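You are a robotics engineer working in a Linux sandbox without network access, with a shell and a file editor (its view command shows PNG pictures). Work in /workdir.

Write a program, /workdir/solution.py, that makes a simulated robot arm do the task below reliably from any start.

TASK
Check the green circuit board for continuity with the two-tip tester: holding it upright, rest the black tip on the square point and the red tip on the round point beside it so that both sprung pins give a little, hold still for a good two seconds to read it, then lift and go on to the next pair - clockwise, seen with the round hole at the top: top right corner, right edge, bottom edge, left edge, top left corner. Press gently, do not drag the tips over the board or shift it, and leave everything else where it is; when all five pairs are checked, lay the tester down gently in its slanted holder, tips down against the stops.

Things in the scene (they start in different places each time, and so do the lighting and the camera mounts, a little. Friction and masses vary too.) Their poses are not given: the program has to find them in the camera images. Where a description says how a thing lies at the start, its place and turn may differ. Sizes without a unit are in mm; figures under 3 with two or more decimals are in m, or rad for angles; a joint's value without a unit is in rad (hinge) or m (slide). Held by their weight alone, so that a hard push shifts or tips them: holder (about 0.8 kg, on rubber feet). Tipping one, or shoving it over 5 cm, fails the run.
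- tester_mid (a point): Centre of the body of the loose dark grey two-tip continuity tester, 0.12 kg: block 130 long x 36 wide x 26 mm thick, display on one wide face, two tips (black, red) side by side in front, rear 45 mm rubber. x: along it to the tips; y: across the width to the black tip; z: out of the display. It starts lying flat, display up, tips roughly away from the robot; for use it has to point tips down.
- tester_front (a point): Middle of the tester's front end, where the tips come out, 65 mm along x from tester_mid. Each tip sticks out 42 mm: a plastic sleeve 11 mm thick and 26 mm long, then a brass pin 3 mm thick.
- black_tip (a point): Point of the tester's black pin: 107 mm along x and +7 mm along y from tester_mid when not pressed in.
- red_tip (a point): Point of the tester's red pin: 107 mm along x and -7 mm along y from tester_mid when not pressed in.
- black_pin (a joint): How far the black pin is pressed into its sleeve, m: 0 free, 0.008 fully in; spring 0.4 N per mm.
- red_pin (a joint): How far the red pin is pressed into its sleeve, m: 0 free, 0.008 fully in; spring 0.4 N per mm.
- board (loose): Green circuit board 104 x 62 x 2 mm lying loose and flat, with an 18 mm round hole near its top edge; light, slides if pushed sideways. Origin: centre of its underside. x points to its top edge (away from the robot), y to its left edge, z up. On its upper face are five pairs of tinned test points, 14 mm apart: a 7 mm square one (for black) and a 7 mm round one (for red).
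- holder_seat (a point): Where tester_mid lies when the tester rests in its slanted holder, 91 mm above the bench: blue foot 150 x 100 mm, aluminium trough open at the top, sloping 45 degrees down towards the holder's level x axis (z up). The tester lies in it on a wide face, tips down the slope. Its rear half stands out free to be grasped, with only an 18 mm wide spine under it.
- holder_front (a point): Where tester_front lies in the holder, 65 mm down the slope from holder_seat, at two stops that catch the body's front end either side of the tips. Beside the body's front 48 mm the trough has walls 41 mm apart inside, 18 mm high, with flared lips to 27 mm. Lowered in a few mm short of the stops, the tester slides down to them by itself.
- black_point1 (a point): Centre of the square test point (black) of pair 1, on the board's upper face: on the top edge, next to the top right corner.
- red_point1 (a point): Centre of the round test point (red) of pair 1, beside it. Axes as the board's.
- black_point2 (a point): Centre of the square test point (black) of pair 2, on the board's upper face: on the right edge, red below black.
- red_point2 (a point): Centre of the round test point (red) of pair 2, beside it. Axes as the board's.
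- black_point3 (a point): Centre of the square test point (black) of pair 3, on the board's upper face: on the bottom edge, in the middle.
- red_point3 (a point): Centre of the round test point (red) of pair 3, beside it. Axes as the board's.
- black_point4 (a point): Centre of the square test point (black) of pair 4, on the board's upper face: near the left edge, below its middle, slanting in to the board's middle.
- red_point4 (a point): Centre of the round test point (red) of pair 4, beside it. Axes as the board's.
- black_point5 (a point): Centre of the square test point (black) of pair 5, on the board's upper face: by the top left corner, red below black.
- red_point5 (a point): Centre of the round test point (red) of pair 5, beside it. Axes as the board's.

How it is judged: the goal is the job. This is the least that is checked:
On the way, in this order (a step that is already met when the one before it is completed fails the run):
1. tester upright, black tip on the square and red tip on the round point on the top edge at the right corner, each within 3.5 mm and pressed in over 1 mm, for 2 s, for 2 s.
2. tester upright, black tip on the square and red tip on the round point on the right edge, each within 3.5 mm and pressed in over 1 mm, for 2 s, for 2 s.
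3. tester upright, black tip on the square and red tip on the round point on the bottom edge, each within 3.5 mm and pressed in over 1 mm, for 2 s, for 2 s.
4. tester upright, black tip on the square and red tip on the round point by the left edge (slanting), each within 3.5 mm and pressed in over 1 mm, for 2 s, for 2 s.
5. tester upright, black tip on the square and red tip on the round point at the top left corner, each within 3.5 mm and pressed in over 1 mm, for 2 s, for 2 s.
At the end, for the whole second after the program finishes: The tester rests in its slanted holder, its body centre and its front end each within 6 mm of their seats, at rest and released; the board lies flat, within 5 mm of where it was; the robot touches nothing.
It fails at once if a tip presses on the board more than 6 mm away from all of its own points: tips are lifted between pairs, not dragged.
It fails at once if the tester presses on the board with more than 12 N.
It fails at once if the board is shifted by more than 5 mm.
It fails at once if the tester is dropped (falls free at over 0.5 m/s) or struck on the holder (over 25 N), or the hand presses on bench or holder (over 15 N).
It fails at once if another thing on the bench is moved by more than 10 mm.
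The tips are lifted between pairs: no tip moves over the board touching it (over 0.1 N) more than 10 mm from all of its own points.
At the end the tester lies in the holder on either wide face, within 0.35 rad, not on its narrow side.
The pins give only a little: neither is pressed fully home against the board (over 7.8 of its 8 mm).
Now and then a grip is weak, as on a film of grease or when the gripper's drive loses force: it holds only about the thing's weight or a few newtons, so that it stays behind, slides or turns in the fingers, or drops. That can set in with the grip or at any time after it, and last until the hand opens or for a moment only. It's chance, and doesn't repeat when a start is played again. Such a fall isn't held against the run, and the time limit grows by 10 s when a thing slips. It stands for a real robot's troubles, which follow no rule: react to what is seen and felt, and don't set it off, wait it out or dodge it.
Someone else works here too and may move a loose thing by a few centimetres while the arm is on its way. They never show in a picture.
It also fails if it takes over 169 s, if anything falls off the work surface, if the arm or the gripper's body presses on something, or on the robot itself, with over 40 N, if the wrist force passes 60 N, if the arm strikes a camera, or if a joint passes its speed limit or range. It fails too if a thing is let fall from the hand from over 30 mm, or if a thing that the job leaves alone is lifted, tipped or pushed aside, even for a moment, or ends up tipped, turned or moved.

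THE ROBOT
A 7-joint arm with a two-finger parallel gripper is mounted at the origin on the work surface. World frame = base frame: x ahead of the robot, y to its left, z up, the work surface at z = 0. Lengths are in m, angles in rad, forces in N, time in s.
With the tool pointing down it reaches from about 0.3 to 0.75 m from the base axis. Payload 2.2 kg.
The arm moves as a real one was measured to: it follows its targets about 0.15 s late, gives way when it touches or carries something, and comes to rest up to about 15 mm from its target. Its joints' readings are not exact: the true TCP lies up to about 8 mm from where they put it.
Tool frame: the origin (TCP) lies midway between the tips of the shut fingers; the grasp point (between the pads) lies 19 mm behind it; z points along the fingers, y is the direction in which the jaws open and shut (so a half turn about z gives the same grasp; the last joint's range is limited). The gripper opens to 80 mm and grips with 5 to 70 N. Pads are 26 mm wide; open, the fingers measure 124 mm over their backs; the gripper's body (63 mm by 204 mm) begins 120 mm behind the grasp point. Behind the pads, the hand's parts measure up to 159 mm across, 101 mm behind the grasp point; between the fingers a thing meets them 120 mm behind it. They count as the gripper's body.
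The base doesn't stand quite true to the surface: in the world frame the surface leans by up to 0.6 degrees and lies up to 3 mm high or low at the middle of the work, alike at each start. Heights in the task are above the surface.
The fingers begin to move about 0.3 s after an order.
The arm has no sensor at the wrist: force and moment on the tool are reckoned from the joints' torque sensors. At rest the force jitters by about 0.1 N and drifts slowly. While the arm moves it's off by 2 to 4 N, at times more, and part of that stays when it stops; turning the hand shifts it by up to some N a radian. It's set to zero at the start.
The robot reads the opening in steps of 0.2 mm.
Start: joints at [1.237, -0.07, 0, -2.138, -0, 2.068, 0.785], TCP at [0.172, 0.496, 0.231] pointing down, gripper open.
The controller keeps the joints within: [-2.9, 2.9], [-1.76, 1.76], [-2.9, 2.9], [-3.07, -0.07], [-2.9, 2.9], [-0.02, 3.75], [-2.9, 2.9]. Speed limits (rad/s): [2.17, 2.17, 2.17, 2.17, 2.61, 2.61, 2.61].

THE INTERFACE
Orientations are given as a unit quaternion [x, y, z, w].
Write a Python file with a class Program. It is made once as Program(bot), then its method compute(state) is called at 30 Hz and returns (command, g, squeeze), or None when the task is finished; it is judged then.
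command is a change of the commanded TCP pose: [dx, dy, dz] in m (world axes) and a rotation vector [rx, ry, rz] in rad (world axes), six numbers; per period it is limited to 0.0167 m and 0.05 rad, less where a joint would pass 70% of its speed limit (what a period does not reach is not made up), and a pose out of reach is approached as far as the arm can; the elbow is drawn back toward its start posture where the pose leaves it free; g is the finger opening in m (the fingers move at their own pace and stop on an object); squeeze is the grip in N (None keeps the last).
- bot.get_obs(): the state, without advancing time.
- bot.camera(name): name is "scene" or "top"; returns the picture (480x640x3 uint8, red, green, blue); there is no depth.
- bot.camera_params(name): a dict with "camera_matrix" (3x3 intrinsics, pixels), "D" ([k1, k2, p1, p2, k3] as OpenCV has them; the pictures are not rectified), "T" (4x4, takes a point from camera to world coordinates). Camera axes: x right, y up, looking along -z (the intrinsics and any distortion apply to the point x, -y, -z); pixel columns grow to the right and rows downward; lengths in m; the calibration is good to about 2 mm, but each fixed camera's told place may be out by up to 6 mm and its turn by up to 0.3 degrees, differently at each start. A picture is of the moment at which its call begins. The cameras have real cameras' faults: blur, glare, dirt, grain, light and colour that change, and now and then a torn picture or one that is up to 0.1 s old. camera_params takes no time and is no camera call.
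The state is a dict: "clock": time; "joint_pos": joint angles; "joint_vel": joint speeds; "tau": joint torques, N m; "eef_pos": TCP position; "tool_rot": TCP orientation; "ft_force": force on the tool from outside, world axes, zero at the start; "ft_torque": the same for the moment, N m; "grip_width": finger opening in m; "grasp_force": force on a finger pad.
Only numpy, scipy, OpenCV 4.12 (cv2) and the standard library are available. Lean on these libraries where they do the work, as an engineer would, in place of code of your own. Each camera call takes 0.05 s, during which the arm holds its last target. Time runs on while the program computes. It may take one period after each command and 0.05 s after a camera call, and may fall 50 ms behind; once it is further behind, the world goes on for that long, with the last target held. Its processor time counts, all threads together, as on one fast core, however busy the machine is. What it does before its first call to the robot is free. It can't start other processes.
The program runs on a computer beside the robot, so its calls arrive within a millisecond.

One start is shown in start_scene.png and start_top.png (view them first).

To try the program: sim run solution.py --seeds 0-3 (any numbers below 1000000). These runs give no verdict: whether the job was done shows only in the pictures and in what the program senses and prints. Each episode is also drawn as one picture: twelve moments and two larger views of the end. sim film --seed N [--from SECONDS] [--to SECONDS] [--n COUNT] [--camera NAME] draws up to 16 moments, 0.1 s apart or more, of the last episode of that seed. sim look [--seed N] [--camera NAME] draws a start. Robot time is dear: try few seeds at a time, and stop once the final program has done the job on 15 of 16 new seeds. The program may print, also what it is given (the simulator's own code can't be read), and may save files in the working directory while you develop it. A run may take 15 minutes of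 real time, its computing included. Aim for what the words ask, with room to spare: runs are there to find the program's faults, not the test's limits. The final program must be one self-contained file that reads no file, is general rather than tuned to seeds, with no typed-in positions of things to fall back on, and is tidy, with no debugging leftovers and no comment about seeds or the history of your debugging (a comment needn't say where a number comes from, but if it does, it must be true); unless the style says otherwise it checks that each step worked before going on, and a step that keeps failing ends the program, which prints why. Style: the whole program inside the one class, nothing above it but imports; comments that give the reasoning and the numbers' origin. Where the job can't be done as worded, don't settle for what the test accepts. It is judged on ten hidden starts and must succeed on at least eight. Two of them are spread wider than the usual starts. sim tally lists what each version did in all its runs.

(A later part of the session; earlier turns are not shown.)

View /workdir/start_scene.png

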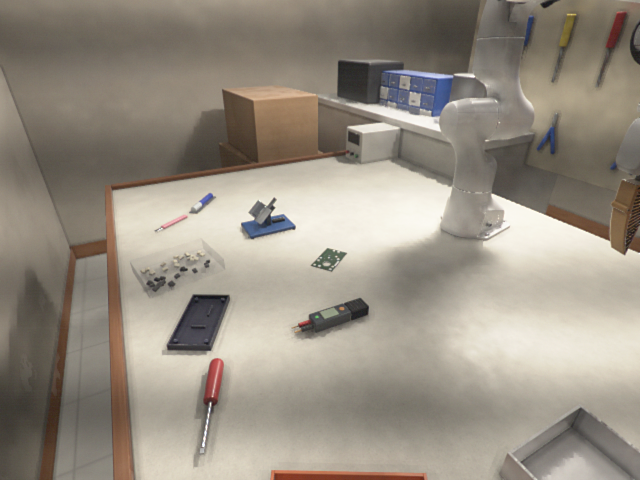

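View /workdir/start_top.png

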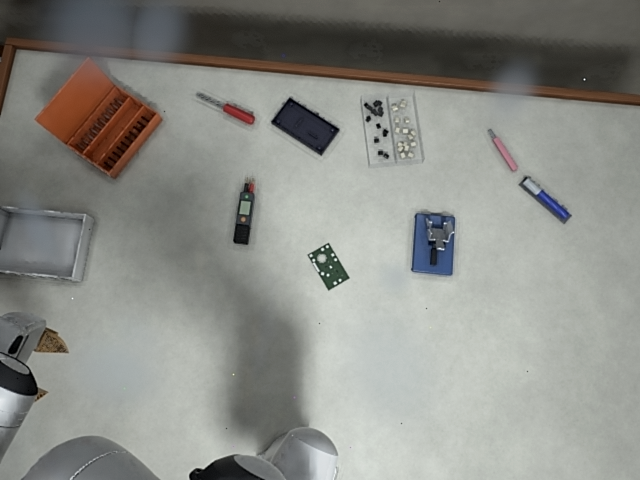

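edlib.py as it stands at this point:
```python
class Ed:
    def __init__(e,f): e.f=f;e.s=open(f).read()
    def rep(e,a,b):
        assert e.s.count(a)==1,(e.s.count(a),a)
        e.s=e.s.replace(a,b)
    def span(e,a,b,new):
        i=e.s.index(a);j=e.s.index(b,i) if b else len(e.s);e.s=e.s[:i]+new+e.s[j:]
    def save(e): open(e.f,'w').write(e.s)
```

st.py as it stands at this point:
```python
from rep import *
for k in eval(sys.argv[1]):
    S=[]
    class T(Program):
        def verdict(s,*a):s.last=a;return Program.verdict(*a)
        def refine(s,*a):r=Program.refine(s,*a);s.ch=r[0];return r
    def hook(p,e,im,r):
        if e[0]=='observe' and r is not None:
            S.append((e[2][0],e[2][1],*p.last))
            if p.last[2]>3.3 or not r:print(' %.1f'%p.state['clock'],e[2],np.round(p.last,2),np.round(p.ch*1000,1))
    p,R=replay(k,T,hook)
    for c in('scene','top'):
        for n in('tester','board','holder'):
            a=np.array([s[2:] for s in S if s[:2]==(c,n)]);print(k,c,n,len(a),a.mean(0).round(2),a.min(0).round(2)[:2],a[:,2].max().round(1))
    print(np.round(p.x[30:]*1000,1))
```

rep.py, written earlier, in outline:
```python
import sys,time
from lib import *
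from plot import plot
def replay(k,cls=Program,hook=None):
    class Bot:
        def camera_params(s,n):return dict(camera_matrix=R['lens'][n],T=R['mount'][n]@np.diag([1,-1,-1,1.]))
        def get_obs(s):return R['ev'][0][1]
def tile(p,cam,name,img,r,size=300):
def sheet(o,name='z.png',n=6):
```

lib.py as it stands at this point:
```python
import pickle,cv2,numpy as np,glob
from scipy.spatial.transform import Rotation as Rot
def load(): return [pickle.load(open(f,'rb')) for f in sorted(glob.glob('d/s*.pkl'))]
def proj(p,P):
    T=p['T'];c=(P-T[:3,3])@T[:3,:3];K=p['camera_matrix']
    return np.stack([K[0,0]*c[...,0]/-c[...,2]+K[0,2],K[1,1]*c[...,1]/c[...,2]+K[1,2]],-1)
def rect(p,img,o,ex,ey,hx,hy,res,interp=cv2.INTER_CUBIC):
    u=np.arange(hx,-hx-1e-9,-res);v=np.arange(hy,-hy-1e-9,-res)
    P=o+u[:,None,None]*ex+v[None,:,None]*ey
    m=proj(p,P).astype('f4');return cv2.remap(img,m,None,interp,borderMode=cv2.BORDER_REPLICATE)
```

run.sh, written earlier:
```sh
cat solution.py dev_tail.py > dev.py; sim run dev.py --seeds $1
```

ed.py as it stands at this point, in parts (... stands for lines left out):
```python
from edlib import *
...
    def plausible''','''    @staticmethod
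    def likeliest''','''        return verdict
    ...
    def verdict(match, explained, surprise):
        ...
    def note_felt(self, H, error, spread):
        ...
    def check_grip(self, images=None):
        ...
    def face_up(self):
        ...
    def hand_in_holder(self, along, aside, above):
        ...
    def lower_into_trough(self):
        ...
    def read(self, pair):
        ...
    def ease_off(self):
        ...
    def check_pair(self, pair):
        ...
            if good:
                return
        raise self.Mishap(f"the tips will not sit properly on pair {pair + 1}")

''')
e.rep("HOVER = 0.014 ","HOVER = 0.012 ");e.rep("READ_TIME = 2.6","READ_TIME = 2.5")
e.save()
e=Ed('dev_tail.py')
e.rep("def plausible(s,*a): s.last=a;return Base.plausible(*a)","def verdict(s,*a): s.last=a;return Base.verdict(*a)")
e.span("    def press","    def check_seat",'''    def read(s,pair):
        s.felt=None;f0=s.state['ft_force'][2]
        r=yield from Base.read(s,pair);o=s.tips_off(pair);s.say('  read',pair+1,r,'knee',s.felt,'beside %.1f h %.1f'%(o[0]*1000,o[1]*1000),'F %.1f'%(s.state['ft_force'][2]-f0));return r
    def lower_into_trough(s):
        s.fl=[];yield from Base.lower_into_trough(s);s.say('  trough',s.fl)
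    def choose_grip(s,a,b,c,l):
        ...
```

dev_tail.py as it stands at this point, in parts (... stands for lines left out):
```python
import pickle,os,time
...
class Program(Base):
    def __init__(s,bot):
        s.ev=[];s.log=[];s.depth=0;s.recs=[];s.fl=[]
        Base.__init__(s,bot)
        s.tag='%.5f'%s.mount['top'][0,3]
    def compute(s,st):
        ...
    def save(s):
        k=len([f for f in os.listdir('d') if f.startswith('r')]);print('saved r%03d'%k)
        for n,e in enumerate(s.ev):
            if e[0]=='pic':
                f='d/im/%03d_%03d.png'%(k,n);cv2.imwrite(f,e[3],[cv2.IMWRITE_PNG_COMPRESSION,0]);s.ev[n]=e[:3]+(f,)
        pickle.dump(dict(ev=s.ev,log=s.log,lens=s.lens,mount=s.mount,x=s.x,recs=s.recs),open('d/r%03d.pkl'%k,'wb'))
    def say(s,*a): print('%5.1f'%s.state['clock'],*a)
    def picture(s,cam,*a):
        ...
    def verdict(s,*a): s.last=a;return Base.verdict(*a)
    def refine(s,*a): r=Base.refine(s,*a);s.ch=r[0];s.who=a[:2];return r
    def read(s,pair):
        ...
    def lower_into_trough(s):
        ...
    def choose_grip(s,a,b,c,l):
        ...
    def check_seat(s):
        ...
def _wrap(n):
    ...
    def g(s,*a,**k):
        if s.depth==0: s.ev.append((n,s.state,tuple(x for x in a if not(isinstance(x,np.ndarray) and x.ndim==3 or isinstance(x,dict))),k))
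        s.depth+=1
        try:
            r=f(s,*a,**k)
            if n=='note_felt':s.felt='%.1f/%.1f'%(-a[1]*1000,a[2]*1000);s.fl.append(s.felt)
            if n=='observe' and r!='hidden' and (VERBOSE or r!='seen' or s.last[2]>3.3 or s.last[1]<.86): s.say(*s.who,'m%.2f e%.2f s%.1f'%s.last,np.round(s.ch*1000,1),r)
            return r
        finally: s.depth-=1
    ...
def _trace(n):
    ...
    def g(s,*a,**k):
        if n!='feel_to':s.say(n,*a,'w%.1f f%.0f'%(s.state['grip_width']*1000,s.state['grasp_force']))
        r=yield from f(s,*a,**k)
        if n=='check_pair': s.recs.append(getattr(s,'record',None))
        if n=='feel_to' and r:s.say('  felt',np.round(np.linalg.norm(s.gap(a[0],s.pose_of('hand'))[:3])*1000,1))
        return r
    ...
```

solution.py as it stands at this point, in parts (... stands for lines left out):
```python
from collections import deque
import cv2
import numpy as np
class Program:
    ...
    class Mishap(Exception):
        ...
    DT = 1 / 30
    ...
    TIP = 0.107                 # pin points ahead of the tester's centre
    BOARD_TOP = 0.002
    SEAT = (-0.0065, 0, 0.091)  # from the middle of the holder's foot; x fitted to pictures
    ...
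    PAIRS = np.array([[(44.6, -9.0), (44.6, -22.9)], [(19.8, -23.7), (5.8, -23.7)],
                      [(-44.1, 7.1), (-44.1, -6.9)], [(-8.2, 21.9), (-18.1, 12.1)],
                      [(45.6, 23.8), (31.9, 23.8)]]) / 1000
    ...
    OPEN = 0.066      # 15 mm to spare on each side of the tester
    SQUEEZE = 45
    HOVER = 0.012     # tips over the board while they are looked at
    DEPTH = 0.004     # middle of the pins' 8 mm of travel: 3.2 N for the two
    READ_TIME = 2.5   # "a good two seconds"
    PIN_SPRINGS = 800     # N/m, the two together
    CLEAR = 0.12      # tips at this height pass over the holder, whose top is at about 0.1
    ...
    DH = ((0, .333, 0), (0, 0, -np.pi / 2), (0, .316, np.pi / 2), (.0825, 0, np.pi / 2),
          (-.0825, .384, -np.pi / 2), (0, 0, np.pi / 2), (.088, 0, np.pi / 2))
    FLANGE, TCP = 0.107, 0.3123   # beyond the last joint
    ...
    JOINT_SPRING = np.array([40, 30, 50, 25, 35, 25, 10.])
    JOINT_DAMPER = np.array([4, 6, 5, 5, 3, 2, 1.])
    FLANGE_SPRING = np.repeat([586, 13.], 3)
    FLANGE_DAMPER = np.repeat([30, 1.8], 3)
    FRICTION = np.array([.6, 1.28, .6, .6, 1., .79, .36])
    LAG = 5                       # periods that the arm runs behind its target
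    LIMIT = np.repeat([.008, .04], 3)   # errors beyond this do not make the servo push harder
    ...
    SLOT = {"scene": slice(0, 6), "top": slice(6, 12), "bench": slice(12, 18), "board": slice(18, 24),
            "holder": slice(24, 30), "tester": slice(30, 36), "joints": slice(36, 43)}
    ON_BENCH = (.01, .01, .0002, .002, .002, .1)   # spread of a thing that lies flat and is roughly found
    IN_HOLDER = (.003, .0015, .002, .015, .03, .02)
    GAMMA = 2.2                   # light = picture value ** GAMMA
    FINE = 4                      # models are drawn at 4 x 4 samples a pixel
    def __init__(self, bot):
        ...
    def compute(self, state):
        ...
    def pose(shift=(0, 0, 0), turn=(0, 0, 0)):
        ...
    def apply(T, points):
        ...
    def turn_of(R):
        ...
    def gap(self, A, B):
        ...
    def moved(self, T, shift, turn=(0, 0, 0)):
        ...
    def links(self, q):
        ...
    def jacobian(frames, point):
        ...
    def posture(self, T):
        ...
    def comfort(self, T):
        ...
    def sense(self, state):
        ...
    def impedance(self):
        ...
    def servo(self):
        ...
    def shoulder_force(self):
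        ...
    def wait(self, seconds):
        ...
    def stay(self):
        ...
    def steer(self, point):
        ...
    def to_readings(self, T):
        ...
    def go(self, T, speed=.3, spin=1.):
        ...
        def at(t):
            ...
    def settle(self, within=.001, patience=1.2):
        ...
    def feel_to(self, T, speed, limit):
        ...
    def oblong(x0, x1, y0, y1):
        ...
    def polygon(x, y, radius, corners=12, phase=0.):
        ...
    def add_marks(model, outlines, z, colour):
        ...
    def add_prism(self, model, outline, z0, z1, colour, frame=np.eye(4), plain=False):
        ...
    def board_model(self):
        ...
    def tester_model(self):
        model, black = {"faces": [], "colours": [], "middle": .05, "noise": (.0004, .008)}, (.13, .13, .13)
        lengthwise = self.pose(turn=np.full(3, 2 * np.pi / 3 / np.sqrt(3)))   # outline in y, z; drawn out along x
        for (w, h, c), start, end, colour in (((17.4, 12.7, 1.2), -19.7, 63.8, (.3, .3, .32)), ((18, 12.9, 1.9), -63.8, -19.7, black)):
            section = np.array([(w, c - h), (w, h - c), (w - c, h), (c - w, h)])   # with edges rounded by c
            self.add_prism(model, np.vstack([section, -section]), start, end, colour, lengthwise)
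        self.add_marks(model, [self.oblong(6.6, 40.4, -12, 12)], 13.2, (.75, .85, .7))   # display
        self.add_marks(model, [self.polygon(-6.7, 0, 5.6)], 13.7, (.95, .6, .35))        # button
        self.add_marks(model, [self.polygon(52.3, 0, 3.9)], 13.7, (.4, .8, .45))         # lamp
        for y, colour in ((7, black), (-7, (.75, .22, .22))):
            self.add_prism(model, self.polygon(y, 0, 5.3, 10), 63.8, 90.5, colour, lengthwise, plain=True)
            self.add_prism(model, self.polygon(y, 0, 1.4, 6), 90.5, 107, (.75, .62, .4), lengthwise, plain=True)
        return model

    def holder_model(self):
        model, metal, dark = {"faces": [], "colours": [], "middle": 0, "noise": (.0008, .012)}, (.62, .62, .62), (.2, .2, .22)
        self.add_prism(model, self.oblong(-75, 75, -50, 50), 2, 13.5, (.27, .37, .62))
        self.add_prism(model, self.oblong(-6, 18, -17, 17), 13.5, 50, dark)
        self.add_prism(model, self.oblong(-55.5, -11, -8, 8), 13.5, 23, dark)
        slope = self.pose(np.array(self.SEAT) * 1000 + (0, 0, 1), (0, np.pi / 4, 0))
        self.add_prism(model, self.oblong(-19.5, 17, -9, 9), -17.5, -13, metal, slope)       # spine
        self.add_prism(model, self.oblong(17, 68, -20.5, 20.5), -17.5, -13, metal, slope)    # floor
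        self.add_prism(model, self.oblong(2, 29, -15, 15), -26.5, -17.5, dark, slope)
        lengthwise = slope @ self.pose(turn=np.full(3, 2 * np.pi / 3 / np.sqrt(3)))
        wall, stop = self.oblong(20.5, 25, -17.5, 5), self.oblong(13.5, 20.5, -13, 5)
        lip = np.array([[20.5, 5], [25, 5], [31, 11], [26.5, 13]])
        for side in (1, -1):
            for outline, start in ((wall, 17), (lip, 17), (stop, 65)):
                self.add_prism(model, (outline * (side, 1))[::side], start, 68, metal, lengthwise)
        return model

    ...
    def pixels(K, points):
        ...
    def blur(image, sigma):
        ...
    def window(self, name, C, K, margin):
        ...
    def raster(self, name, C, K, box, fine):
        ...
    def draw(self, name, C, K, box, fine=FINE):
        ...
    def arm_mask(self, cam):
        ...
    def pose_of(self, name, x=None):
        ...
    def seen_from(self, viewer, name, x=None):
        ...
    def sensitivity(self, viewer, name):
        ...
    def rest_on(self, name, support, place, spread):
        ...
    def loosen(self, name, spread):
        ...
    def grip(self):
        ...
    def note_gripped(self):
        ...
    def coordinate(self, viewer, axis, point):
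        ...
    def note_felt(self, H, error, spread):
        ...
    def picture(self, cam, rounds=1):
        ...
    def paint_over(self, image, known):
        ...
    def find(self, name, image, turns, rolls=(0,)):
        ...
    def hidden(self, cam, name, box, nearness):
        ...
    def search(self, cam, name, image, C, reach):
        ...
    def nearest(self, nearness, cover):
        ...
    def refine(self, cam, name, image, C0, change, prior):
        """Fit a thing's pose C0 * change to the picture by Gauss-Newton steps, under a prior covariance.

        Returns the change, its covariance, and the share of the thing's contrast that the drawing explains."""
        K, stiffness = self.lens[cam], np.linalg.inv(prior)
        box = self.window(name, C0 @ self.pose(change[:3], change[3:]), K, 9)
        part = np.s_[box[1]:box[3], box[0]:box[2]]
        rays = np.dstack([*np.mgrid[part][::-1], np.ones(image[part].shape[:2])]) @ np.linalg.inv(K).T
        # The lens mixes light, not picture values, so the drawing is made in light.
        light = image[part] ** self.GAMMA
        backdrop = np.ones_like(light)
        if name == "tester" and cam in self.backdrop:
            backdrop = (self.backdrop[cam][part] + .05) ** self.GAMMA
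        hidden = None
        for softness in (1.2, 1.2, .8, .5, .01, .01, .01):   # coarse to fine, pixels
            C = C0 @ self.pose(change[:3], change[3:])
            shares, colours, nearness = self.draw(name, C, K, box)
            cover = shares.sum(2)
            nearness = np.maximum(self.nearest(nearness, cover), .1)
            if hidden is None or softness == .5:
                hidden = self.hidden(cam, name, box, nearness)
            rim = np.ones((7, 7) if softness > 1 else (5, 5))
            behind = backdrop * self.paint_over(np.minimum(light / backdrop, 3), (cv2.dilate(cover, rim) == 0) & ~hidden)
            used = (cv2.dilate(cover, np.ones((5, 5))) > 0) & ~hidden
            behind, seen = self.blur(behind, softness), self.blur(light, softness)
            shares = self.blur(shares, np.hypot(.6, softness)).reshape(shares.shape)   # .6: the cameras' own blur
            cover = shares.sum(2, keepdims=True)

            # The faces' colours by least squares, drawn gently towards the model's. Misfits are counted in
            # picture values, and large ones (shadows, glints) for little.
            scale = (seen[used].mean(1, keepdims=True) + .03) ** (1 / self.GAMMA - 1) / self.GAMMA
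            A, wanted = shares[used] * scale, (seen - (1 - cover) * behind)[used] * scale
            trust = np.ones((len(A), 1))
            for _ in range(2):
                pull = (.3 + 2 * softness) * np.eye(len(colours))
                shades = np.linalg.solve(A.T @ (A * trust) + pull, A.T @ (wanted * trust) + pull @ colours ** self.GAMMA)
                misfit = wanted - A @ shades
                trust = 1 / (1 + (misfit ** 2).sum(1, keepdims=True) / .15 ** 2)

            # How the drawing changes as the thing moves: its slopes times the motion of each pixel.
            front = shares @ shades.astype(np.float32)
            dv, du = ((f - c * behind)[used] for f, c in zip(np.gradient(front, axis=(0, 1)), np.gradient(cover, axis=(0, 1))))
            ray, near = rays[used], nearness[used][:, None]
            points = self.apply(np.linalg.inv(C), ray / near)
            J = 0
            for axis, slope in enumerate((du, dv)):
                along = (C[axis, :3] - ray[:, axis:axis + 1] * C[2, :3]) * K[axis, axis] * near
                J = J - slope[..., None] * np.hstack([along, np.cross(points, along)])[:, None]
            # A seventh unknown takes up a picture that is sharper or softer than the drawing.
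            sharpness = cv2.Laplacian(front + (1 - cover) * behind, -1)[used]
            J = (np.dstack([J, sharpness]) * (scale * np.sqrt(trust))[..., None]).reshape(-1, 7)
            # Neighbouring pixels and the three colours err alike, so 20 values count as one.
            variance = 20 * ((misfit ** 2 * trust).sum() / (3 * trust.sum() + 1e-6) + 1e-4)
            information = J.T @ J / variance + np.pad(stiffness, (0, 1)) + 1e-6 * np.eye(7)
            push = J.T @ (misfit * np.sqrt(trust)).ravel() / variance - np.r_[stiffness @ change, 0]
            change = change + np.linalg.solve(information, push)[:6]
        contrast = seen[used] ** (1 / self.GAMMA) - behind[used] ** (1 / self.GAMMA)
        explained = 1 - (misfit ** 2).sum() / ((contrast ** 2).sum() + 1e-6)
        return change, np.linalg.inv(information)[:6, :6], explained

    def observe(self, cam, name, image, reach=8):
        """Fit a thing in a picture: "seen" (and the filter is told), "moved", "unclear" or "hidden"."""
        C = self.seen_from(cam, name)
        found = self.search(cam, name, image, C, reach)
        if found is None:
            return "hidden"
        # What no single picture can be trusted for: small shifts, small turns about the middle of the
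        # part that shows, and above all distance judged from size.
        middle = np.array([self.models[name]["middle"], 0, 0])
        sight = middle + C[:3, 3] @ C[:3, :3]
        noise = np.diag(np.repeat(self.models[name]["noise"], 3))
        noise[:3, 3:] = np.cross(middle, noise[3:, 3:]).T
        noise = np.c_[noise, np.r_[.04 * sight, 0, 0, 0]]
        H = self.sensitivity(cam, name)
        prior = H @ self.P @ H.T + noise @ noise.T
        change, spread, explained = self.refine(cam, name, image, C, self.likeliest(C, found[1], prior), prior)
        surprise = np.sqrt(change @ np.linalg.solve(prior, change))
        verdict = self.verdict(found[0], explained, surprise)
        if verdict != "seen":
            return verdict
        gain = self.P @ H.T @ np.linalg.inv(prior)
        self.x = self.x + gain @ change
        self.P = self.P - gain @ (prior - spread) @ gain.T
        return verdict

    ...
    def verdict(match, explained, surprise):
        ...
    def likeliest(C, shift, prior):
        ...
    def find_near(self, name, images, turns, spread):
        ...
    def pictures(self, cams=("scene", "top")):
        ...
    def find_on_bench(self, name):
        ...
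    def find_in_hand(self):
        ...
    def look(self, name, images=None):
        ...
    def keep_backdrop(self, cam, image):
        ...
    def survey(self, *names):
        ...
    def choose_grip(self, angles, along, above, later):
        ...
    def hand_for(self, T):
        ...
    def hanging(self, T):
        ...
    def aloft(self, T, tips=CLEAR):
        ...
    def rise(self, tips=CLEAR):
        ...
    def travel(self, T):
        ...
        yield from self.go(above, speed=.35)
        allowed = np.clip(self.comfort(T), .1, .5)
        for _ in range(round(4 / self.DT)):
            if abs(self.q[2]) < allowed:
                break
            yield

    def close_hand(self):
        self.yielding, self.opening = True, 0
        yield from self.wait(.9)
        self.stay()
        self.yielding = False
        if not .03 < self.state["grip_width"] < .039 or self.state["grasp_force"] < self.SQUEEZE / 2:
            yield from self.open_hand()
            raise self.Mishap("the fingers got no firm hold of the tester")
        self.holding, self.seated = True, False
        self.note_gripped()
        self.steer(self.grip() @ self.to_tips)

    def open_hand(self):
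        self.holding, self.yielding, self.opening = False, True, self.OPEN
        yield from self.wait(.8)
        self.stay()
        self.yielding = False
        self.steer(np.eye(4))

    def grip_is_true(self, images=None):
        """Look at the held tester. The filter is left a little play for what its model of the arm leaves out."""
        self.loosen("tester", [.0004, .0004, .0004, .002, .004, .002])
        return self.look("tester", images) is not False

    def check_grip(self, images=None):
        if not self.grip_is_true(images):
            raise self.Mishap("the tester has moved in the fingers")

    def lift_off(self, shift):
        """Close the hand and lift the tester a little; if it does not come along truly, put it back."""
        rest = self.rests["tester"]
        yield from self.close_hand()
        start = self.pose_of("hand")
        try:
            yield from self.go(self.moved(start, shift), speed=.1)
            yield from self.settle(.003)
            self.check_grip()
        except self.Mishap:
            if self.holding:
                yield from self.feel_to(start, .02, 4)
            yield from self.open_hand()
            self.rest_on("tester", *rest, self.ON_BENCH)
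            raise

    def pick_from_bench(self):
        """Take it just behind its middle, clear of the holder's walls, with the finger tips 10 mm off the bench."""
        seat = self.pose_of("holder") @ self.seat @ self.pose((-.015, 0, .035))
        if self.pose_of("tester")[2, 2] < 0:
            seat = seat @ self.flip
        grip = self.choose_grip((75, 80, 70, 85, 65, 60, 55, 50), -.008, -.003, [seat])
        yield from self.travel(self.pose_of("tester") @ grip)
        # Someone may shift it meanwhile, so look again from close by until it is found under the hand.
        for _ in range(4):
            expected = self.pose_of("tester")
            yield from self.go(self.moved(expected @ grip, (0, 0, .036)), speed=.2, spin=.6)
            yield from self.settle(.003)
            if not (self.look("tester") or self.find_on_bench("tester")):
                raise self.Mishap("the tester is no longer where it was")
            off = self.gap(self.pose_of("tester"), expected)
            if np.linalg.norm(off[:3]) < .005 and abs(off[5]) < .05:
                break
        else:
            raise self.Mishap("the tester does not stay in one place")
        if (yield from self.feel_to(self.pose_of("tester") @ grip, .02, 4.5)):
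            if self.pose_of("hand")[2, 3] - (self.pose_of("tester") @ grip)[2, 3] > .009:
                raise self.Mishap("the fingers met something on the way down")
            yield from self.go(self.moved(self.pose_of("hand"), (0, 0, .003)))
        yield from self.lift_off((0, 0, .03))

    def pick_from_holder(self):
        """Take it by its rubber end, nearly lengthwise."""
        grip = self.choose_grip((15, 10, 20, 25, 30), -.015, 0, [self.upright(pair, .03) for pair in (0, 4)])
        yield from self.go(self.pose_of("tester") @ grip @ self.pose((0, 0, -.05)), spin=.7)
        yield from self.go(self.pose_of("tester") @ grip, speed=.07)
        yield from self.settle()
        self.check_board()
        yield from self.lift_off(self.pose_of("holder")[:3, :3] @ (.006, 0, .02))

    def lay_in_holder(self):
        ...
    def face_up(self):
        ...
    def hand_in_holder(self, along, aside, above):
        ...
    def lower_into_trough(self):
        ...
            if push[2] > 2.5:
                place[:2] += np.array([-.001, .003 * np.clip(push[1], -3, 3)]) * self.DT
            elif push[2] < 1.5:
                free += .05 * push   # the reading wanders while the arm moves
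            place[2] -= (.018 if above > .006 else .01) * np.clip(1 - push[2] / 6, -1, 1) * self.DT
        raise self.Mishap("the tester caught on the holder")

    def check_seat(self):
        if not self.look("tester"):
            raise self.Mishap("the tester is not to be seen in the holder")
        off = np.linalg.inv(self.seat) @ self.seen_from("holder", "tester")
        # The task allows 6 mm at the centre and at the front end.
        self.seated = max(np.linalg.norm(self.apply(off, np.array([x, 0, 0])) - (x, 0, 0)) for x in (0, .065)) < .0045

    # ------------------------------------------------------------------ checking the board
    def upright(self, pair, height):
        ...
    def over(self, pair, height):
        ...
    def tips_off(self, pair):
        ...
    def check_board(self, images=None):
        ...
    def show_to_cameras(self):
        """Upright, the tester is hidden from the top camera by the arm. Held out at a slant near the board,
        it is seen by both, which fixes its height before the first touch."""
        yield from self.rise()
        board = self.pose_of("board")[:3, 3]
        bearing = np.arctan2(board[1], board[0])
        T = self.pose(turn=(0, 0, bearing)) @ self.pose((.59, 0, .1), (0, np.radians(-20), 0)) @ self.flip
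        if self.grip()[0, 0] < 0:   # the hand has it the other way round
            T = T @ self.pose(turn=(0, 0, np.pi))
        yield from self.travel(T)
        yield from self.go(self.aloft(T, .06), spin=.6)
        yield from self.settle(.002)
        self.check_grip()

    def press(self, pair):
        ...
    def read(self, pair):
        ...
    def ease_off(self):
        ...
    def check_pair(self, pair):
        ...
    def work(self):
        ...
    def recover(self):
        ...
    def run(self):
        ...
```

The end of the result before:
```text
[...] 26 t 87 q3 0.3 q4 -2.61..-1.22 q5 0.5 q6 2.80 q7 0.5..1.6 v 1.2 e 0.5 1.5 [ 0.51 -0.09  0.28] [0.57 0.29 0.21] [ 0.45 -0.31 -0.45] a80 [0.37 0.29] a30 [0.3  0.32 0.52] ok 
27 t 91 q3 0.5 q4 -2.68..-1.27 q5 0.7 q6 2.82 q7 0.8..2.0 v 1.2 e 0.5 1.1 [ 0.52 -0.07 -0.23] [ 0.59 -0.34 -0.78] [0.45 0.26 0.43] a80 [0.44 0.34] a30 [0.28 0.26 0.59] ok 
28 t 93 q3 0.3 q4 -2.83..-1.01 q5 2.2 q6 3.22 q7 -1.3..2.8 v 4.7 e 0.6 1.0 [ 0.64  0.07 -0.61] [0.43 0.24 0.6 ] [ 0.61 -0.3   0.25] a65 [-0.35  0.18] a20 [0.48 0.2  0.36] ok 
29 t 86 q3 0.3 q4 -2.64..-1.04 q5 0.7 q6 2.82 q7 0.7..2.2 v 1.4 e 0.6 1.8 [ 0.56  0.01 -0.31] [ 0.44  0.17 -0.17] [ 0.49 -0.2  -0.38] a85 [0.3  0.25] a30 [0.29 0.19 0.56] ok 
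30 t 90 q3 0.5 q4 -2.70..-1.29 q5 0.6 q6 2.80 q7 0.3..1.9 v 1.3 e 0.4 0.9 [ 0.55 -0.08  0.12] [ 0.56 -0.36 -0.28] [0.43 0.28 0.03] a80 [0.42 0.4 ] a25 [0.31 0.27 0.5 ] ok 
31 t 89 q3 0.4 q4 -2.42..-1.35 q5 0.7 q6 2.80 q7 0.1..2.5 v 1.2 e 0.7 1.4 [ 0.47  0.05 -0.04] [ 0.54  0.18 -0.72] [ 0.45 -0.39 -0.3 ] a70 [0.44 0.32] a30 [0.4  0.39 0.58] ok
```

```bash
cd /workdir; cat > ed.py <<'E'
from edlib import *
e=Ed('solution.py')
e.rep('''        surprise = np.sqrt(change @''','''        # Trust it less still where the drawing explains the picture poorly, or a shadow joins on to the outline.
        doubt = max(1, (1 - explained) / .02) * (4 if name == "tester" and not self.holding else 1)
        wider = prior + (doubt - 1) * noise @ noise.T
        information = np.linalg.inv(spread)
        spread = np.linalg.inv(information - np.linalg.inv(prior) + np.linalg.inv(wider))
        change, prior = spread @ information @ change, wider
        surprise = np.sqrt(change @''')
e.rep('''name == "tester" and not self.holding else''','''name == "tester" and self.rests[name][0] == "bench" else''')
e.rep('"noise": (.0008, .012)','"noise": (.0008, .016)')
e.save()
E
python3 ed.py; export OMP_NUM_THREADS=1 OPENBLAS_NUM_THREADS=1; python3 st.py "(0,3)"; sh run.sh 5-8
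```

```text
0 scene tester 21 [0.88 0.97 1.17] [0.82 0.91] 2.8
0 scene board 6 [0.95 0.99 0.4 ] [0.93 0.99] 1.0
0 scene holder 1 [0.81 0.96 2.69] [0.81 0.96] 2.7
0 top tester 8 [0.84 0.91 1.29] [0.66 0.83] 2.3
0 top board 1 [0.87 0.98 0.57] [0.87 0.98] 0.6
0 top holder 1 [0.75 0.96 1.42] [0.75 0.96] 1.4
[  1.1   0.2   1.2  -0.5 -10.    1.5   1.    0.4  -3.2  -4.7   1.8  -4.7  -3.3]
 0.7 ('top', 'holder', 10) [0.77 0.98 6.15] [ -6.4 -15.5  77.7  82.8  58.1  30.5]
 10.3 ('top', 'tester') [0.76 0.56 2.16] [-26.1  34.2 111.8  -5.   -1.2  16.2]
 12.5 ('top', 'tester') [0.78 0.33 0.76] [-39.6  35.7 153.6   0.5   0.2 -26.9]
 16.9 ('scene', 'tester') [0.96 0.98 3.41] [-8.1 -8.  -1.1 12.  12.5 -1.1]
 59.3 ('scene', 'holder') [0.38 0.68 0.81] [ -1.4 -48.8 -42.9  -0.9 -27.5 -22.2]
 68.0 ('scene', 'tester') [0.54 0.77 5.  ] [  8.8  -3.4  17.4 -55.4  65.5  45. ]
 73.4 ('top', 'tester') [ 0.46 -0.61  0.78] [-88.2 -26.2  62.2   1.5  -3.4   1.5]
 79.7 ('scene', 'tester') [0.84 1.   8.34] [ 10.7  -0.4  12.5   5.  -68.2  11.1]
 82.6 ('scene', 'tester') [0.87 0.99 7.02] [ 16.7  -5.6   5.9  -3.1 -65.4  14. ]
 88.5 ('scene', 'tester') [0.87 0.98 8.1 ] [ 10.   -2.1  11.2  -5.6 -40.5   3.4]
 93.5 ('scene', 'tester') [0.74 1.   6.83] [ 12.4  -7.1  19.9 -10.6 -79.9  19.1]
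 99.5 ('scene', 'tester') [0.74 0.99 6.64] [ 13.3  -8.5  21.1  -9.4 -70.3  25.1]
 104.2 ('scene', 'tester') [0.92 0.96 7.16] [ 12.4  -5.    5.5  -3.2 -24.9  -6. ]
 110.1 ('scene', 'tester') [0.83 0.97 7.27] [ 10.9  -4.2   7.4  -4.9 -33.6  -0.6]
 113.9 ('scene', 'tester') [0.75 0.99 7.69] [ 16.4 -16.1  11.8  -2.1 -73.6  13.1]
 119.8 ('scene', 'tester') [0.78 0.99 7.29] [ 14.  -12.6  12.1  -3.3 -70.9   9.6]
 123.9 ('scene', 'tester') [0.77 1.   6.12] [ 14.  -10.3  22.1  -7.9 -79.   16.4]
 130.1 ('scene', 'tester') [0.79 0.99 5.97] [ 13.9 -10.2  21.9  -3.4 -77.3  21.2]
 132.1 ('scene', 'holder') [0.37 0.69 1.08] [ -3.5 -45.5 -41.8   0.4 -28.9 -10.2]
 132.4 ('top', 'holder') [0.48 0.86 6.13] [ 20.9  -8.4  44.   -3.1  13.2 106.6]
 136.8 ('scene', 'tester') [0.62 0.71 7.35] [  2.    3.3  20.4   5.6 -54.5 -13.8]
 137.1 ('top', 'tester') [0.2  0.91 1.07] [-48.7 -17.   33.4   1.9  -6.1  -0.6]
 143.0 ('scene', 'tester') [0.71 0.81 4.89] [  5.6  -3.2  15.  -63.8  58.7  47.8]
3 scene tester 30 [0.83 0.94 3.91] [0.53 0.71] 8.3
3 scene board 7 [0.85 0.91 0.83] [0.75 0.83] 1.3
3 scene holder 7 [0.38 0.78 0.64] [0.36 0.68] 1.1
3 top tester 8 [0.55 0.57 1.48] [ 0.2  -0.61] 3.2
3 top board 2 [0.92 0.97 0.53] [0.89 0.97] 0.6
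3 top holder 3 [0.68 0.94 4.89] [0.48 0.86] 6.2
[  1.4  -0.4   0.3   0.7 -13.8   4.6  -1.4  -0.2  -0.2  -2.1   3.5   4.9   4.1]
seed 5: ran (110.57 s, 6.44 s of it while the program computed)
  peaks (forces smoothed over 0.04 s; joint_speed as a share of its limit): {'wrist_N': 3.15, 'joint_speed': 0.49}
  printed:
      0.6 pick_from_bench w80.5 f0
      0.6   a80 [0.25 0.17]
    At 14 s: the fingers got no firm hold of the tester.
     13.6 recover w65.9 f0
     18.2 scene tester m0.09 e-4.88 s1.1 [  8.4 -55.5 -77.9  -2.5  -7.7   7.5] unclear
     18.2 top tester m0.44 e-24.19 s1.1 [-56.  -23.5  23.7  -3.6  38.6  65.2] unclear
     18.7 scene tester m0.16 e-10.56 s0.9 [ 7.7 44.3 61.3 -1.  -0.  -4. ] unclear
     18.7 top tester m0.56 e-15.05 s0.6 [-21.4   6.  -22.7   2.4 -74.1   3.7] unclear
     19.4 pick_from_bench w65.9 f0
     19.4   a80 [0.25 0.18]
     28.9 lay_in_holder w33.1 f45
     39.3   trough ['0.1/2.0', '-0.0/2.0']
     42.0   seat True [ -0.6  -0.5   0.6  -6.9 -10.2  25. ]
     42.0 pick_from_holder w65.9 f0
     42.0   a30 [0.36 0.31 0.59]
     60.9   read 1 True knee -0.5/0.4 beside 0.3 h -4.0 F 2.9
     70.1   read 2 True knee 0.3/0.4 beside 0.4 h -3.7 F 1.6
     79.2   read 3 True knee 0.2/0.4 beside 0.2 h -4.0 F 2.9
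     88.0   read 4 True knee 0.3/0.4 beside 0.5 h -3.8 F 1.9
     96.4   read 5 True knee 0.6/0.4 beside 0.4 h -3.4 F 4.2
     98.1 lay_in_holder w33.4 f45
    106.5   trough ['1.3/2.0', '-0.0/2.0']
    108.8   seat True [ -0.2  -0.3   0.4   1.1 -27.7  22.5]
    All five pairs are checked and the tester is in its holder.
    saved r007
seed 6: ran (96.42 s, 4.62 s of it while the program computed)
  peaks (forces smoothed over 0.04 s; joint_speed as a share of its limit): {'wrist_N': 3.52, 'joint_speed': 0.52}
  printed:
      0.6 pick_from_bench w80.5 f0
      0.6   a75 [0.1  0.16]
     16.4 lay_in_holder w33.8 f45
     26.4   trough ['1.1/2.0', '-0.0/2.0']
     28.9   seat True [ -2.1  -0.8   1.4  -4.3 -12.3  10.7]
     28.9 pick_from_holder w65.9 f0
     28.9   a25 [0.3  0.31 0.58]
     35.2 top tester m0.69 e0.69 s1.5 [-57.2 -15.1  32.8  -0.7   7.5  -4.5] unclear
     39.3 scene tester m0.93 e0.99 s3.7 [-0.4 -4.1 -7.1 15.1 13.6  4.8] seen
     42.2 scene tester m0.92 e0.99 s3.6 [  6.7  -8.2  -0.2   7.3 -15.   19. ] seen
     47.4   read 1 True knee 1.5/0.4 beside 1.3 h -3.8 F 4.0
     56.5   read 2 True knee 0.4/0.4 beside 0.9 h -3.7 F 4.2
     65.5   read 3 True knee -0.4/0.4 beside 0.5 h -4.1 F 2.5
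     73.7   read 4 True knee 0.3/0.4 beside 0.4 h -3.7 F 3.9
     81.8   read 5 True knee 0.3/0.4 beside 0.4 h -3.3 F 3.9
     83.5 lay_in_holder w34.1 f45
     92.3   trough ['0.4/2.0', '-0.0/2.0']
     94.7 top tester m0.72 e0.71 s1.5 [-94.  -20.4  60.3  -0.2  21.8 -20.2] seen
     94.7   seat True [ -0.6  -0.6  -0.6   4.4 -12.9   6.2]
    All five pairs are checked and the tester is in its holder.
    saved r005
seed 7: ran (96.28 s, 5.05 s of it while the program computed)
  peaks (forces smoothed over 0.04 s; joint_speed as a share of its limit): {'wrist_N': 3.13, 'joint_speed': 0.64}
  printed:
      0.6 pick_from_bench w80.5 f0
      0.6   a80 [0.31 0.41]
     10.7 lay_in_holder w33.8 f45
     19.1   trough ['1.8/2.0', '-0.0/2.0']
     21.6   seat True [ 0.8 -0.2  1.3  4.4 -1.5  5.8]
     21.6 pick_from_holder w65.9 f0
     21.6   a15 [0.05 0.18 0.43]
     37.8 scene tester m0.97 e0.99 s3.4 [ 14.8 -19.9   0.2   2.4  -4.8  21.3] seen
     43.0   read 1 True knee 1.6/0.8 beside 1.3 h -3.4 F 3.5
     52.3   read 2 True knee 0.5/0.4 beside 0.8 h -3.7 F 4.5
     61.4   read 3 True knee -0.8/0.4 beside 0.7 h -4.3 F 4.5
     69.9   read 4 True knee 0.8/0.4 beside 0.9 h -3.7 F 1.6
     78.8   read 5 True knee 0.6/0.4 beside 0.7 h -3.8 F 4.7
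     80.5 lay_in_holder w34.1 f45
     91.8   trough ['2.7/2.0', '-0.0/2.0']
     94.5   seat True [  1.5   0.4   2.1   7.  -13.1   9.4]
    All five pairs are checked and the tester is in its holder.
    saved r004
seed 8: ran (96.98 s, 6.35 s of it while the program computed)
  peaks (forces smoothed over 0.04 s; joint_speed as a share of its limit): {'wrist_N': 3.78, 'joint_speed': 0.47}; upsets: ['tester was moved 16 mm at 5.5 s']
  printed:
      0.6 top holder m0.75 e0.98 s6.0 [ -6.2 -15.1  76.3  80.7  57.5  29.2] moved
      0.6 scene holder m0.36 e0.81 s0.6 [ 2.7  6.4  2.4 22.5  7.1  6.7] seen
      0.6 top tester m0.69 e0.75 s1.5 [-14.1   6.7  58.6   5.    1.1  27.8] seen
      0.6 pick_from_bench w80.5 f0
      0.6   a80 [0.38 0.3 ]
      8.4 scene tester m0.92 e0.98 s3.6 [  7.8  27.9   7.5  -1.8  -7.3 -18.3] seen
     13.0 lay_in_holder w33.9 f45
     18.7 scene tester m0.57 e0.52 s2.7 [  9.5 -15.7 -16.9  12.9  49.9  16.9] unclear
     24.3   trough ['2.0/2.0', '-0.0/2.0']
     26.7   seat True [ 0.1 -0.5  1.  11.1  5.  21.6]
     26.7 pick_from_holder w66.1 f0
     26.7   a15 [0.44 0.52 0.63]
     47.3   read 1 True knee 0.5/0.4 beside 0.7 h -4.0 F 5.0
     56.4   read 2 True knee 0.3/0.4 beside 0.2 h -4.0 F 4.0
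     65.8   read 3 True knee 0.3/0.4 beside 0.3 h -3.8 F 4.5
     74.1   read 4 True knee 0.2/0.4 beside 0.1 h -3.9 F 3.9
     82.5   read 5 True knee 0.2/0.4 beside 0.4 h -3.9 F 3.1
     84.1 lay_in_holder w33.9 f45
     84.3 top holder m0.77 e0.98 s5.1 [ -6.1 -15.5  63.8  62.7  41.    2.9] moved
     84.7 scene holder m0.40 e0.82 s0.4 [ -0.2   1.4   2.4  13.    6.4 -17.1] seen
     84.7 top holder m0.78 e0.98 s4.7 [ -8.4 -19.4  64.1  63.8  39.   17.8] moved
     93.0   trough ['-2.5/2.0', '-0.0/2.0']
     95.1   seat True [ 0.7 -0.3 -1.   6.2 -6.3  5.4]
    All five pairs are checked and the tester is in its holder.
    saved r006
seed 5 drawn, picture: /workdir/pics/film_24_5.png
seed 6 drawn, picture: /workdir/pics/film_24_6.png
seed 7 drawn, picture: /workdir/pics/film_24_7.png
seed 8 drawn, picture: /workdir/pics/film_24_8.png
4 run
```

```bash
cd /workdir; export OMP_NUM_THREADS=1 OPENBLAS_NUM_THREADS=1; cat > truth.py <<'E'
from rep import *
from multiprocessing import Pool
def f(k):
    out={}
    class T(Program):
        def note_felt(s,H,err,sp):
            if sp<.001: out[s.state['clock']]=s.tips_off(0)[1]+err
            Program.note_felt(s,H,err,sp)
        def note_gripped(s):
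            Program.note_gripped(s);s.new=1
    def hook(p,e,im,r):
        if e[0]=='observe' and getattr(p,'new',0) and e[2][0]=='top':
            p.new=0;g=np.linalg.inv(p.grip());print(k,round(p.state['clock'],1),'tcp in tester',np.round(g[:3,3]*1000,1),round(np.degrees(np.arccos(g[0,2]))),p.state['grip_width'])
    p,R=replay(k,T,hook);pickle.dump(out,open('d/t%03d.pkl'%k,'wb'))
Pool(4).map(f,eval(sys.argv[1]))
E
python3 truth.py "(4,5,6,7)"; python3 - <<'E'
import pickle,numpy as np
R=pickle.load(open('d/r007.pkl','rb'))
print([(round(l[0]['clock'],1),round(l[0]['grip_width']*1000,1),round(l[0]['grasp_force'],1),round(l[2][2,3]*1000,1)) for l in R['log'][::3] if 11.5<l[0]['clock']<13.4 or 26<l[0]['clock']<28])
E
python3 rep.py 7 0 60
```

View /workdir/z.png

```text
5 16.4 tcp in tester [-6.8  0.  -4.3] 75 0.033760000000000005
5 35.2 tcp in tester [-14.9   0.1  -0.7] 24 0.034080000000000006
4 10.7 tcp in tester [-7.8  0.2 -6. ] 78 0.033760000000000005
4 28.9 tcp in tester [-15.4  -0.1  -0.3] 15 0.034080000000000006
7 28.9 tcp in tester [-6.   0.1 -4.4] 80 0.033120000000000004
7 48.4 tcp in tester [-14.6   0.1  -0.3] 30 0.033440000000000004
6 13.0 tcp in tester [-8.8  0.1 -6.2] 79 0.033920000000000006
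6 33.4 tcp in tester [-14.3   0.1  -0. ] 15 0.033920000000000006
[(11.6, 66.1, 0.0, np.float64(17.2)), (11.7, 66.1, 0.0, np.float64(15.2)), (11.8, 66.1, 0.0, np.float64(13.1)), (11.8, 66.1, 0.0, np.float64(11.1)), (11.9, 66.1, 0.0, np.float64(9.4)), (12.1, 66.1, 0.0, np.float64(8.9)), (12.2, 66.1, 0.0, np.float64(9.0)), (12.2, 64.8, 0.0, np.float64(9.2)), (12.3, 56.8, 0.0, np.float64(9.2)), (12.4, 47.0, 0.0, np.float64(9.1)), (12.6, 37.0, 0.5, np.float64(9.1)), (12.7, 33.8, 45.0, np.float64(9.1)), (12.8, 33.8, 45.0, np.float64(9.1)), (12.8, 35.5, 6.3, np.float64(9.1)), (12.9, 35.5, 5.8, np.float64(9.1)), (13.1, 35.5, 5.8, np.float64(9.1)), (13.2, 36.6, 0.0, np.float64(9.1)), (13.2, 44.8, 0.0, np.float64(9.2)), (13.3, 54.6, 0.0, np.float64(9.2)), (26.0, 66.1, 0.0, np.float64(19.1)), (26.1, 66.1, 0.0, np.float64(17.0)), (26.2, 66.1, 0.0, np.float64(15.0)), (26.3, 66.1, 0.0, np.float64(13.0)), (26.4, 66.1, 0.0, np.float64(11.1)), (26.5, 66.1, 0.0, np.float64(9.4)), (26.6, 66.1, 0.0, np.float64(8.7)), (26.7, 66.1, 0.0, np.float64(8.9)), (26.8, 64.8, 0.0, np.float64(9.1)), (26.9, 56.8, 0.0, np.float64(9.1)), (27.0, 47.0, 0.0, np.float64(9.1)), (27.1, 37.0, 0.4, np.float64(9.1)), (27.2, 33.1, 45.0, np.float64(9.0)), (27.3, 33.1, 45.0, np.float64(9.0)), (27.4, 33.1, 45.0, np.float64(12.2)), (27.5, 33.1, 45.0, np.float64(12.2)), (27.6, 33.1, 45.0, np.float64(12.5)), (27.7, 33.1, 45.0, np.float64(15.9)), (27.8, 33.1, 45.0, np.float64(24.7)), (27.9, 33.1, 45.0, np.float64(35.6))]
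[  0.5   1.7   0.4   1.1   0.9   1.4   0.5  -0.2   0.6   1.8  -0.4  -1.8   0.    0.    1.6   4.    0.7   0.    2.4  -0.3   0.1  -0.7  -0.6  57.5   0.2   2.4  -0.    0.4   0.6 -75.2  -0.2  -0.3   0.4
   1.1 -27.8  22.6  -2.2   2.7  -1.2  -3.8   3.6  -3.3  -0.9]
```

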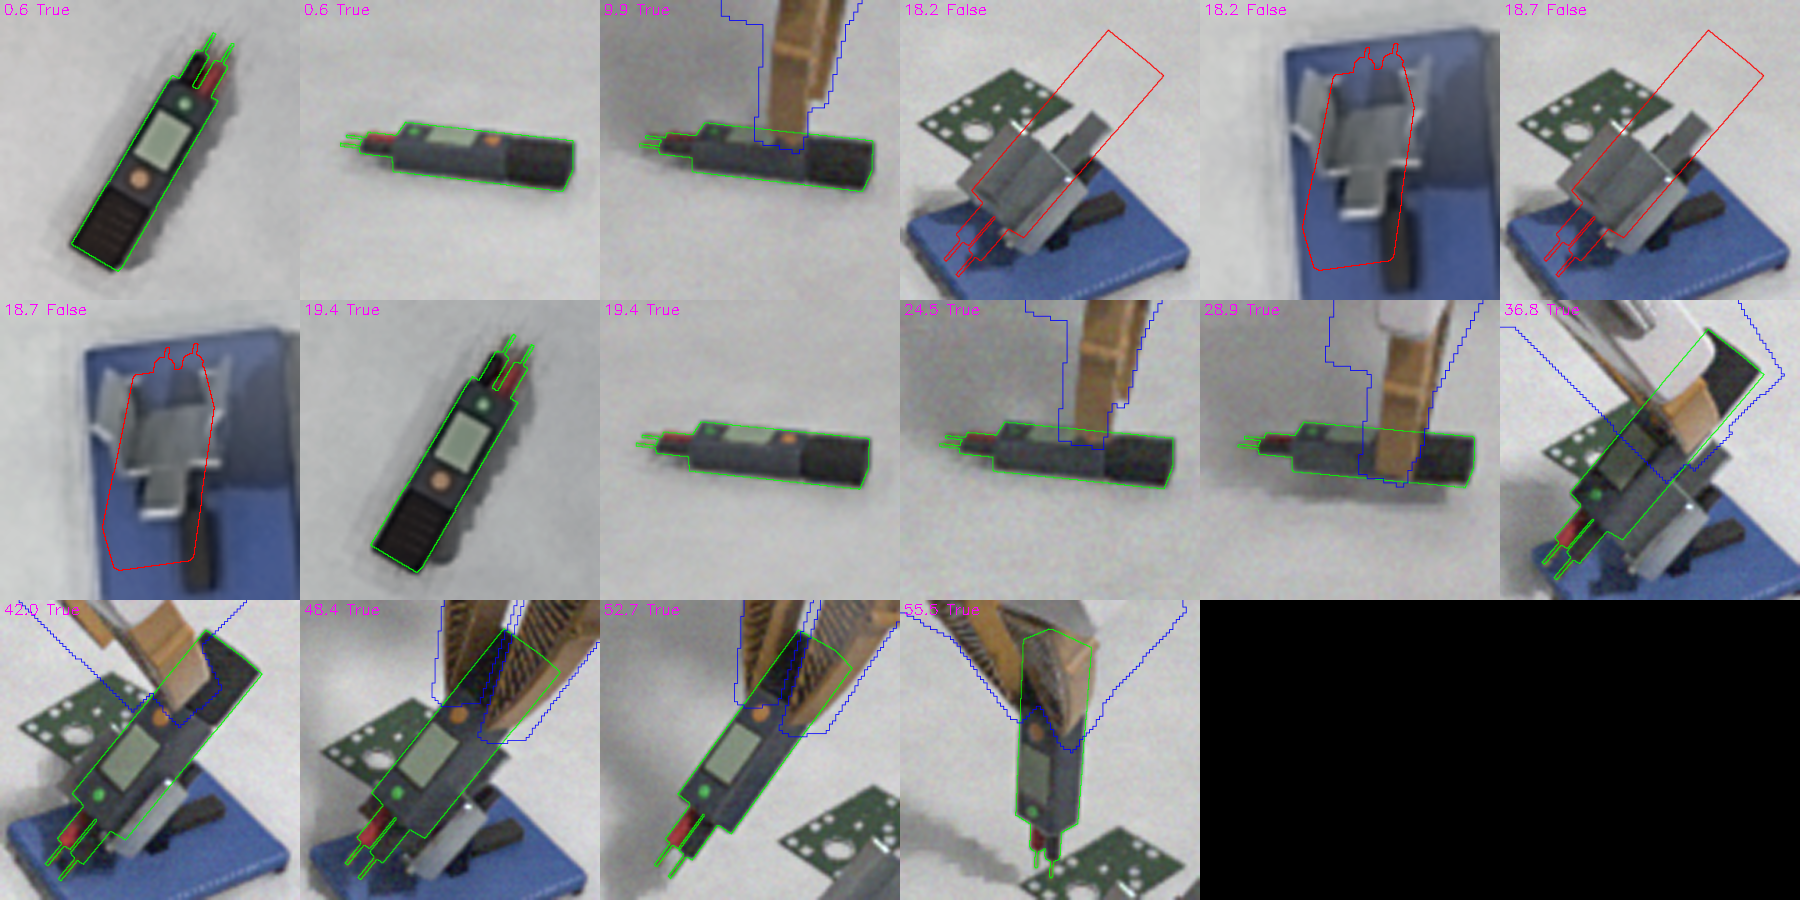

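```bash
cd /workdir; cat > ed.py <<'E'
from edlib import *
e=Ed('solution.py')
e.span("    def close_hand","        self.holding, self.seated = True",'''    def grip_is_firm(self):
        return .03 < self.state["grip_width"] < .039 and self.state["grasp_force"] > self.SQUEEZE / 2

    def close_hand(self):
        for _ in range(3):
            self.yielding, self.opening = True, 0
            yield from self.wait(1)
            self.stay()
            self.yielding = False
            if self.grip_is_firm():
                break
            yield from self.open_hand()
        else:
            raise self.Mishap("the fingers get no firm hold of the tester")
''')
e.rep("self.rest_on(\"tester\", *rest, self.ON_BENCH)","self.rest_on(\"tester\", *rest, self.ON_BENCH if rest[0] == \"bench\" else self.IN_HOLDER)")
e.rep('''        rest = self.rests["tester"]
''','''        support = self.rests["tester"][0]
        rest = support, self.seen_from(support, "tester")
''')
e.rep('''            self.check_grip()
        except''','''            self.check_grip()
        except''')
e.rep('''        if not self.grip_is_true(images):
''','''        if not self.grip_is_firm():
            raise self.Mishap("the grip has gone weak")
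        if not self.grip_is_true(images):
''')
e.rep('''"""Take it by its rubber end, nearly lengthwise."""''','''"""Take it nearly lengthwise, by the whole of its free rear half, so that its weight has little leverage."""''')
e.rep("25, 30), -.015, 0,","25, 30), -.005, 0,")
e.rep('''self.go(self.pose_of("tester") @ grip @ self.pose((0, 0, -.05)), spin=.7)''','''self.go(self.pose_of("tester") @ grip @ self.pose((0, 0, -.055)), spin=.7)''')
e.span("    def check_seat","        off = np.linalg.inv(self.seat)",'''    def find_in_holder(self):
        """Look for the tester at its seat, and failing that, lying askew near it."""
        if not (self.look("tester") or self.find_near("tester", self.pictures(), [np.eye(4)], [.01, .005, .007, .15, .1, .1])):
            return False
''')
e.rep('''for x in (0, .065)) < .0045
''','''for x in (0, .065)) < .0045
        return True
''')
e.rep('''        yield from self.settle(.003)
        self.check_seat()
''','''        yield from self.settle(.003)
        if not self.find_in_holder():
            raise self.Mishap("the tester is not to be seen in the holder")
''')
e.span('''        yield from self.open_hand()
        yield from self.rise(.2)''','''    def run''','''        yield from self.open_hand()
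        yield from self.go(self.pose_of("hand") @ self.pose((0, 0, -.045)), speed=.15)
        yield from self.settle(.003)
        support = self.rests["tester"][0]
        if support == "bench" and self.find_on_bench("tester") or support == "holder" and self.find_in_holder():
            return
        # Not where it was left: search with the arm out of both cameras' way, at the nearer side.
        side = 1 if self.tcp[1, 3] > -.1 else -1
        yield from self.rise(.16)
        yield from self.go(self.pose((.25, .47 * side, .22), (0, 0, .8 * side)) @ self.flip, speed=.4)
        yield from self.settle(.005)
        for face in (np.eye(4), self.flip):
            self.rest_on("tester", "holder", self.seat @ face, self.IN_HOLDER)
            if self.find_in_holder():
                return
        self.survey("tester")

''')
e.rep('''        grip = self.choose_grip((15''','''        if self.tcp[:3, 3] @ self.tcp[:3, 3] and np.linalg.norm(self.gap(self.pose_of("hand"), self.pose_of("tester"))[:3]) > .15:
            yield from self.travel(self.pose((0, 0, .05)) @ self.pose_of("holder") @ self.pose((0, 0, .1)) @ self.flip)
        grip = self.choose_grip((15'''.replace("self.tcp[:3, 3] @ self.tcp[:3, 3] and ","").replace("self.pose((0, 0, .05)) @ self.pose_of(\"holder\") @ self.pose((0, 0, .1))","self.pose_of(\"holder\") @ self.pose((-.03, 0, .19))"))
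e.rep('''            # A seventh unknown takes up a picture that is sharper or softer than the drawing.
            sharpness = cv2.Laplacian(front + (1 - cover) * behind, -1)[used]
            J = (np.dstack([J, sharpness]) *''','''            # Two more unknowns take up edges that are sharper or softer, and dark parts that are fatter or thinner.
            drawing = front + (1 - cover) * behind
            J = (np.dstack([J, cv2.Laplacian(drawing, -1)[used], np.hypot(du, dv)]) *''')
e.rep("reshape(-1, 7)","reshape(-1, 8)");e.rep("np.pad(stiffness, (0, 1)) + 1e-6 * np.eye(7)","np.pad(stiffness, (0, 2)) + 1e-6 * np.eye(8)");e.rep("np.r_[stiffness @ change, 0]","np.r_[stiffness @ change, 0, 0]")
e.rep('"noise": (.0004, .008)','"noise": (.0004, .01)')
e.save()
e=Ed('dev_tail.py')
e.span("    def check_seat","def _wrap",'''    def find_in_holder(s):
        r=Base.find_in_holder(s);s.say('  seat',r,s.seated,np.round(s.x[30:36]*1000,1));return r
''')
e.rep("        s.depth+=1\n","        if n=='note_felt' and a[2]<.001:s.recs.append((s.state['clock'],s.tips_off(0)[1]+a[1]))\n        s.depth+=1\n")
e.rep("        if n=='check_pair': s.recs.append(getattr(s,'record',None))\n","")
e.rep("s.last[2]>3.3 or s.last[1]<.86","s.last[2]>3.8")
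e.rep("'%.5f'%s.mount['top'][0,3]","0")
e.save()
E
python3 ed.py; cat > tune.py <<'E'
import sys,os
from lib import *
from multiprocessing import Pool
import rep
SRC=open('solution.py').read()
def f(arg):
    reps,k=arg;s=SRC
    for a,b in reps: assert a in s,a;s=s.replace(a,b)
    G={};exec(s,G);B=G['Program'];E=[];S=[];box={}
    R=pickle.load(open('d/r%03d.pkl'%k,'rb'));tr=pickle.load(open('d/t%03d.pkl'%k,'rb')) if k<8 else dict(R['recs'])
    class T(B):
        def note_felt(s,H,err,sp):
            if sp<.001:
                err=tr[s.state['clock']]-s.tips_off(0)[1];E.append(err*1000);B.note_felt(s,s.coordinate('board',2,s.to_tips[:3,3]),err,sp)
        def verdict(s,*a):s.last=a;return B.verdict(*a)
    def hook(p,e,im,r):
        if e[0]=='observe' and r is not None and p.last[1]>.85:S.append((e[2][1],p.last[2]))
    p,_=rep.replay(k,T,hook);return (E+[0]*5)[:5],S
V=eval(sys.argv[1]);K=eval(sys.argv[2])
with Pool(4) as pool:
  for v in V:
    R=pool.map(f,[(v,k) for k in K],1);E=np.array([r[0] for r in R]);S=sum((r[1] for r in R),[])
    print(v,'\n  first',E[:,0].round(1),'rms %.2f later mean %.2f rms %.2f'%(np.sqrt((E[:,0]**2).mean()),E[:,1:].mean(),np.sqrt((E[:,1:]**2).mean())),[(n,np.round(np.percentile([x for m,x in S if m==n],[50,95,100]),1).tolist()) for n in('tester','board','holder')])
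E
export OMP_NUM_THREADS=1 OPENBLAS_NUM_THREADS=1; python3 tune.py "[[],[('np.hypot(du, dv)','0*du')],[('GAMMA = 2.2','GAMMA = 1.5')],[('GAMMA = 2.2','GAMMA = 1.')]]" "(4,5,6,7)"
```

```text
[] 
  first [-1.8 -1.1  0.1  0.5] rms 1.06 later mean -0.15 rms 0.36 [('tester', [1.2, 2.6, 4.2]), ('board', [0.8, 1.2, 1.2]), ('holder', [1.3, 2.3, 2.8])]
[('np.hypot(du, dv)', '0*du')] 
  first [-2.1 -1.  -0.5  0.5] rms 1.21 later mean -0.24 rms 0.44 [('tester', [1.3, 2.6, 4.1]), ('board', [0.7, 1.2, 1.3]), ('holder', [1.7, 5.4, 6.0])]
[('GAMMA = 2.2', 'GAMMA = 1.5')] 
  first [-1.8 -0.7 -0.2  0.6] rms 1.01 later mean -0.17 rms 0.34 [('tester', [1.2, 3.3, 4.7]), ('board', [0.7, 1.2, 1.4]), ('holder', [1.0, 1.6, 1.6])]
[('GAMMA = 2.2', 'GAMMA = 1.')] 
  first [-1.8 -0.8  0.1  0.7] rms 1.04 later mean -0.19 rms 0.35 [('tester', [1.2, 3.4, 4.9]), ('board', [0.8, 1.4, 1.5]), ('holder', [1.0, 1.7, 1.7])]
```

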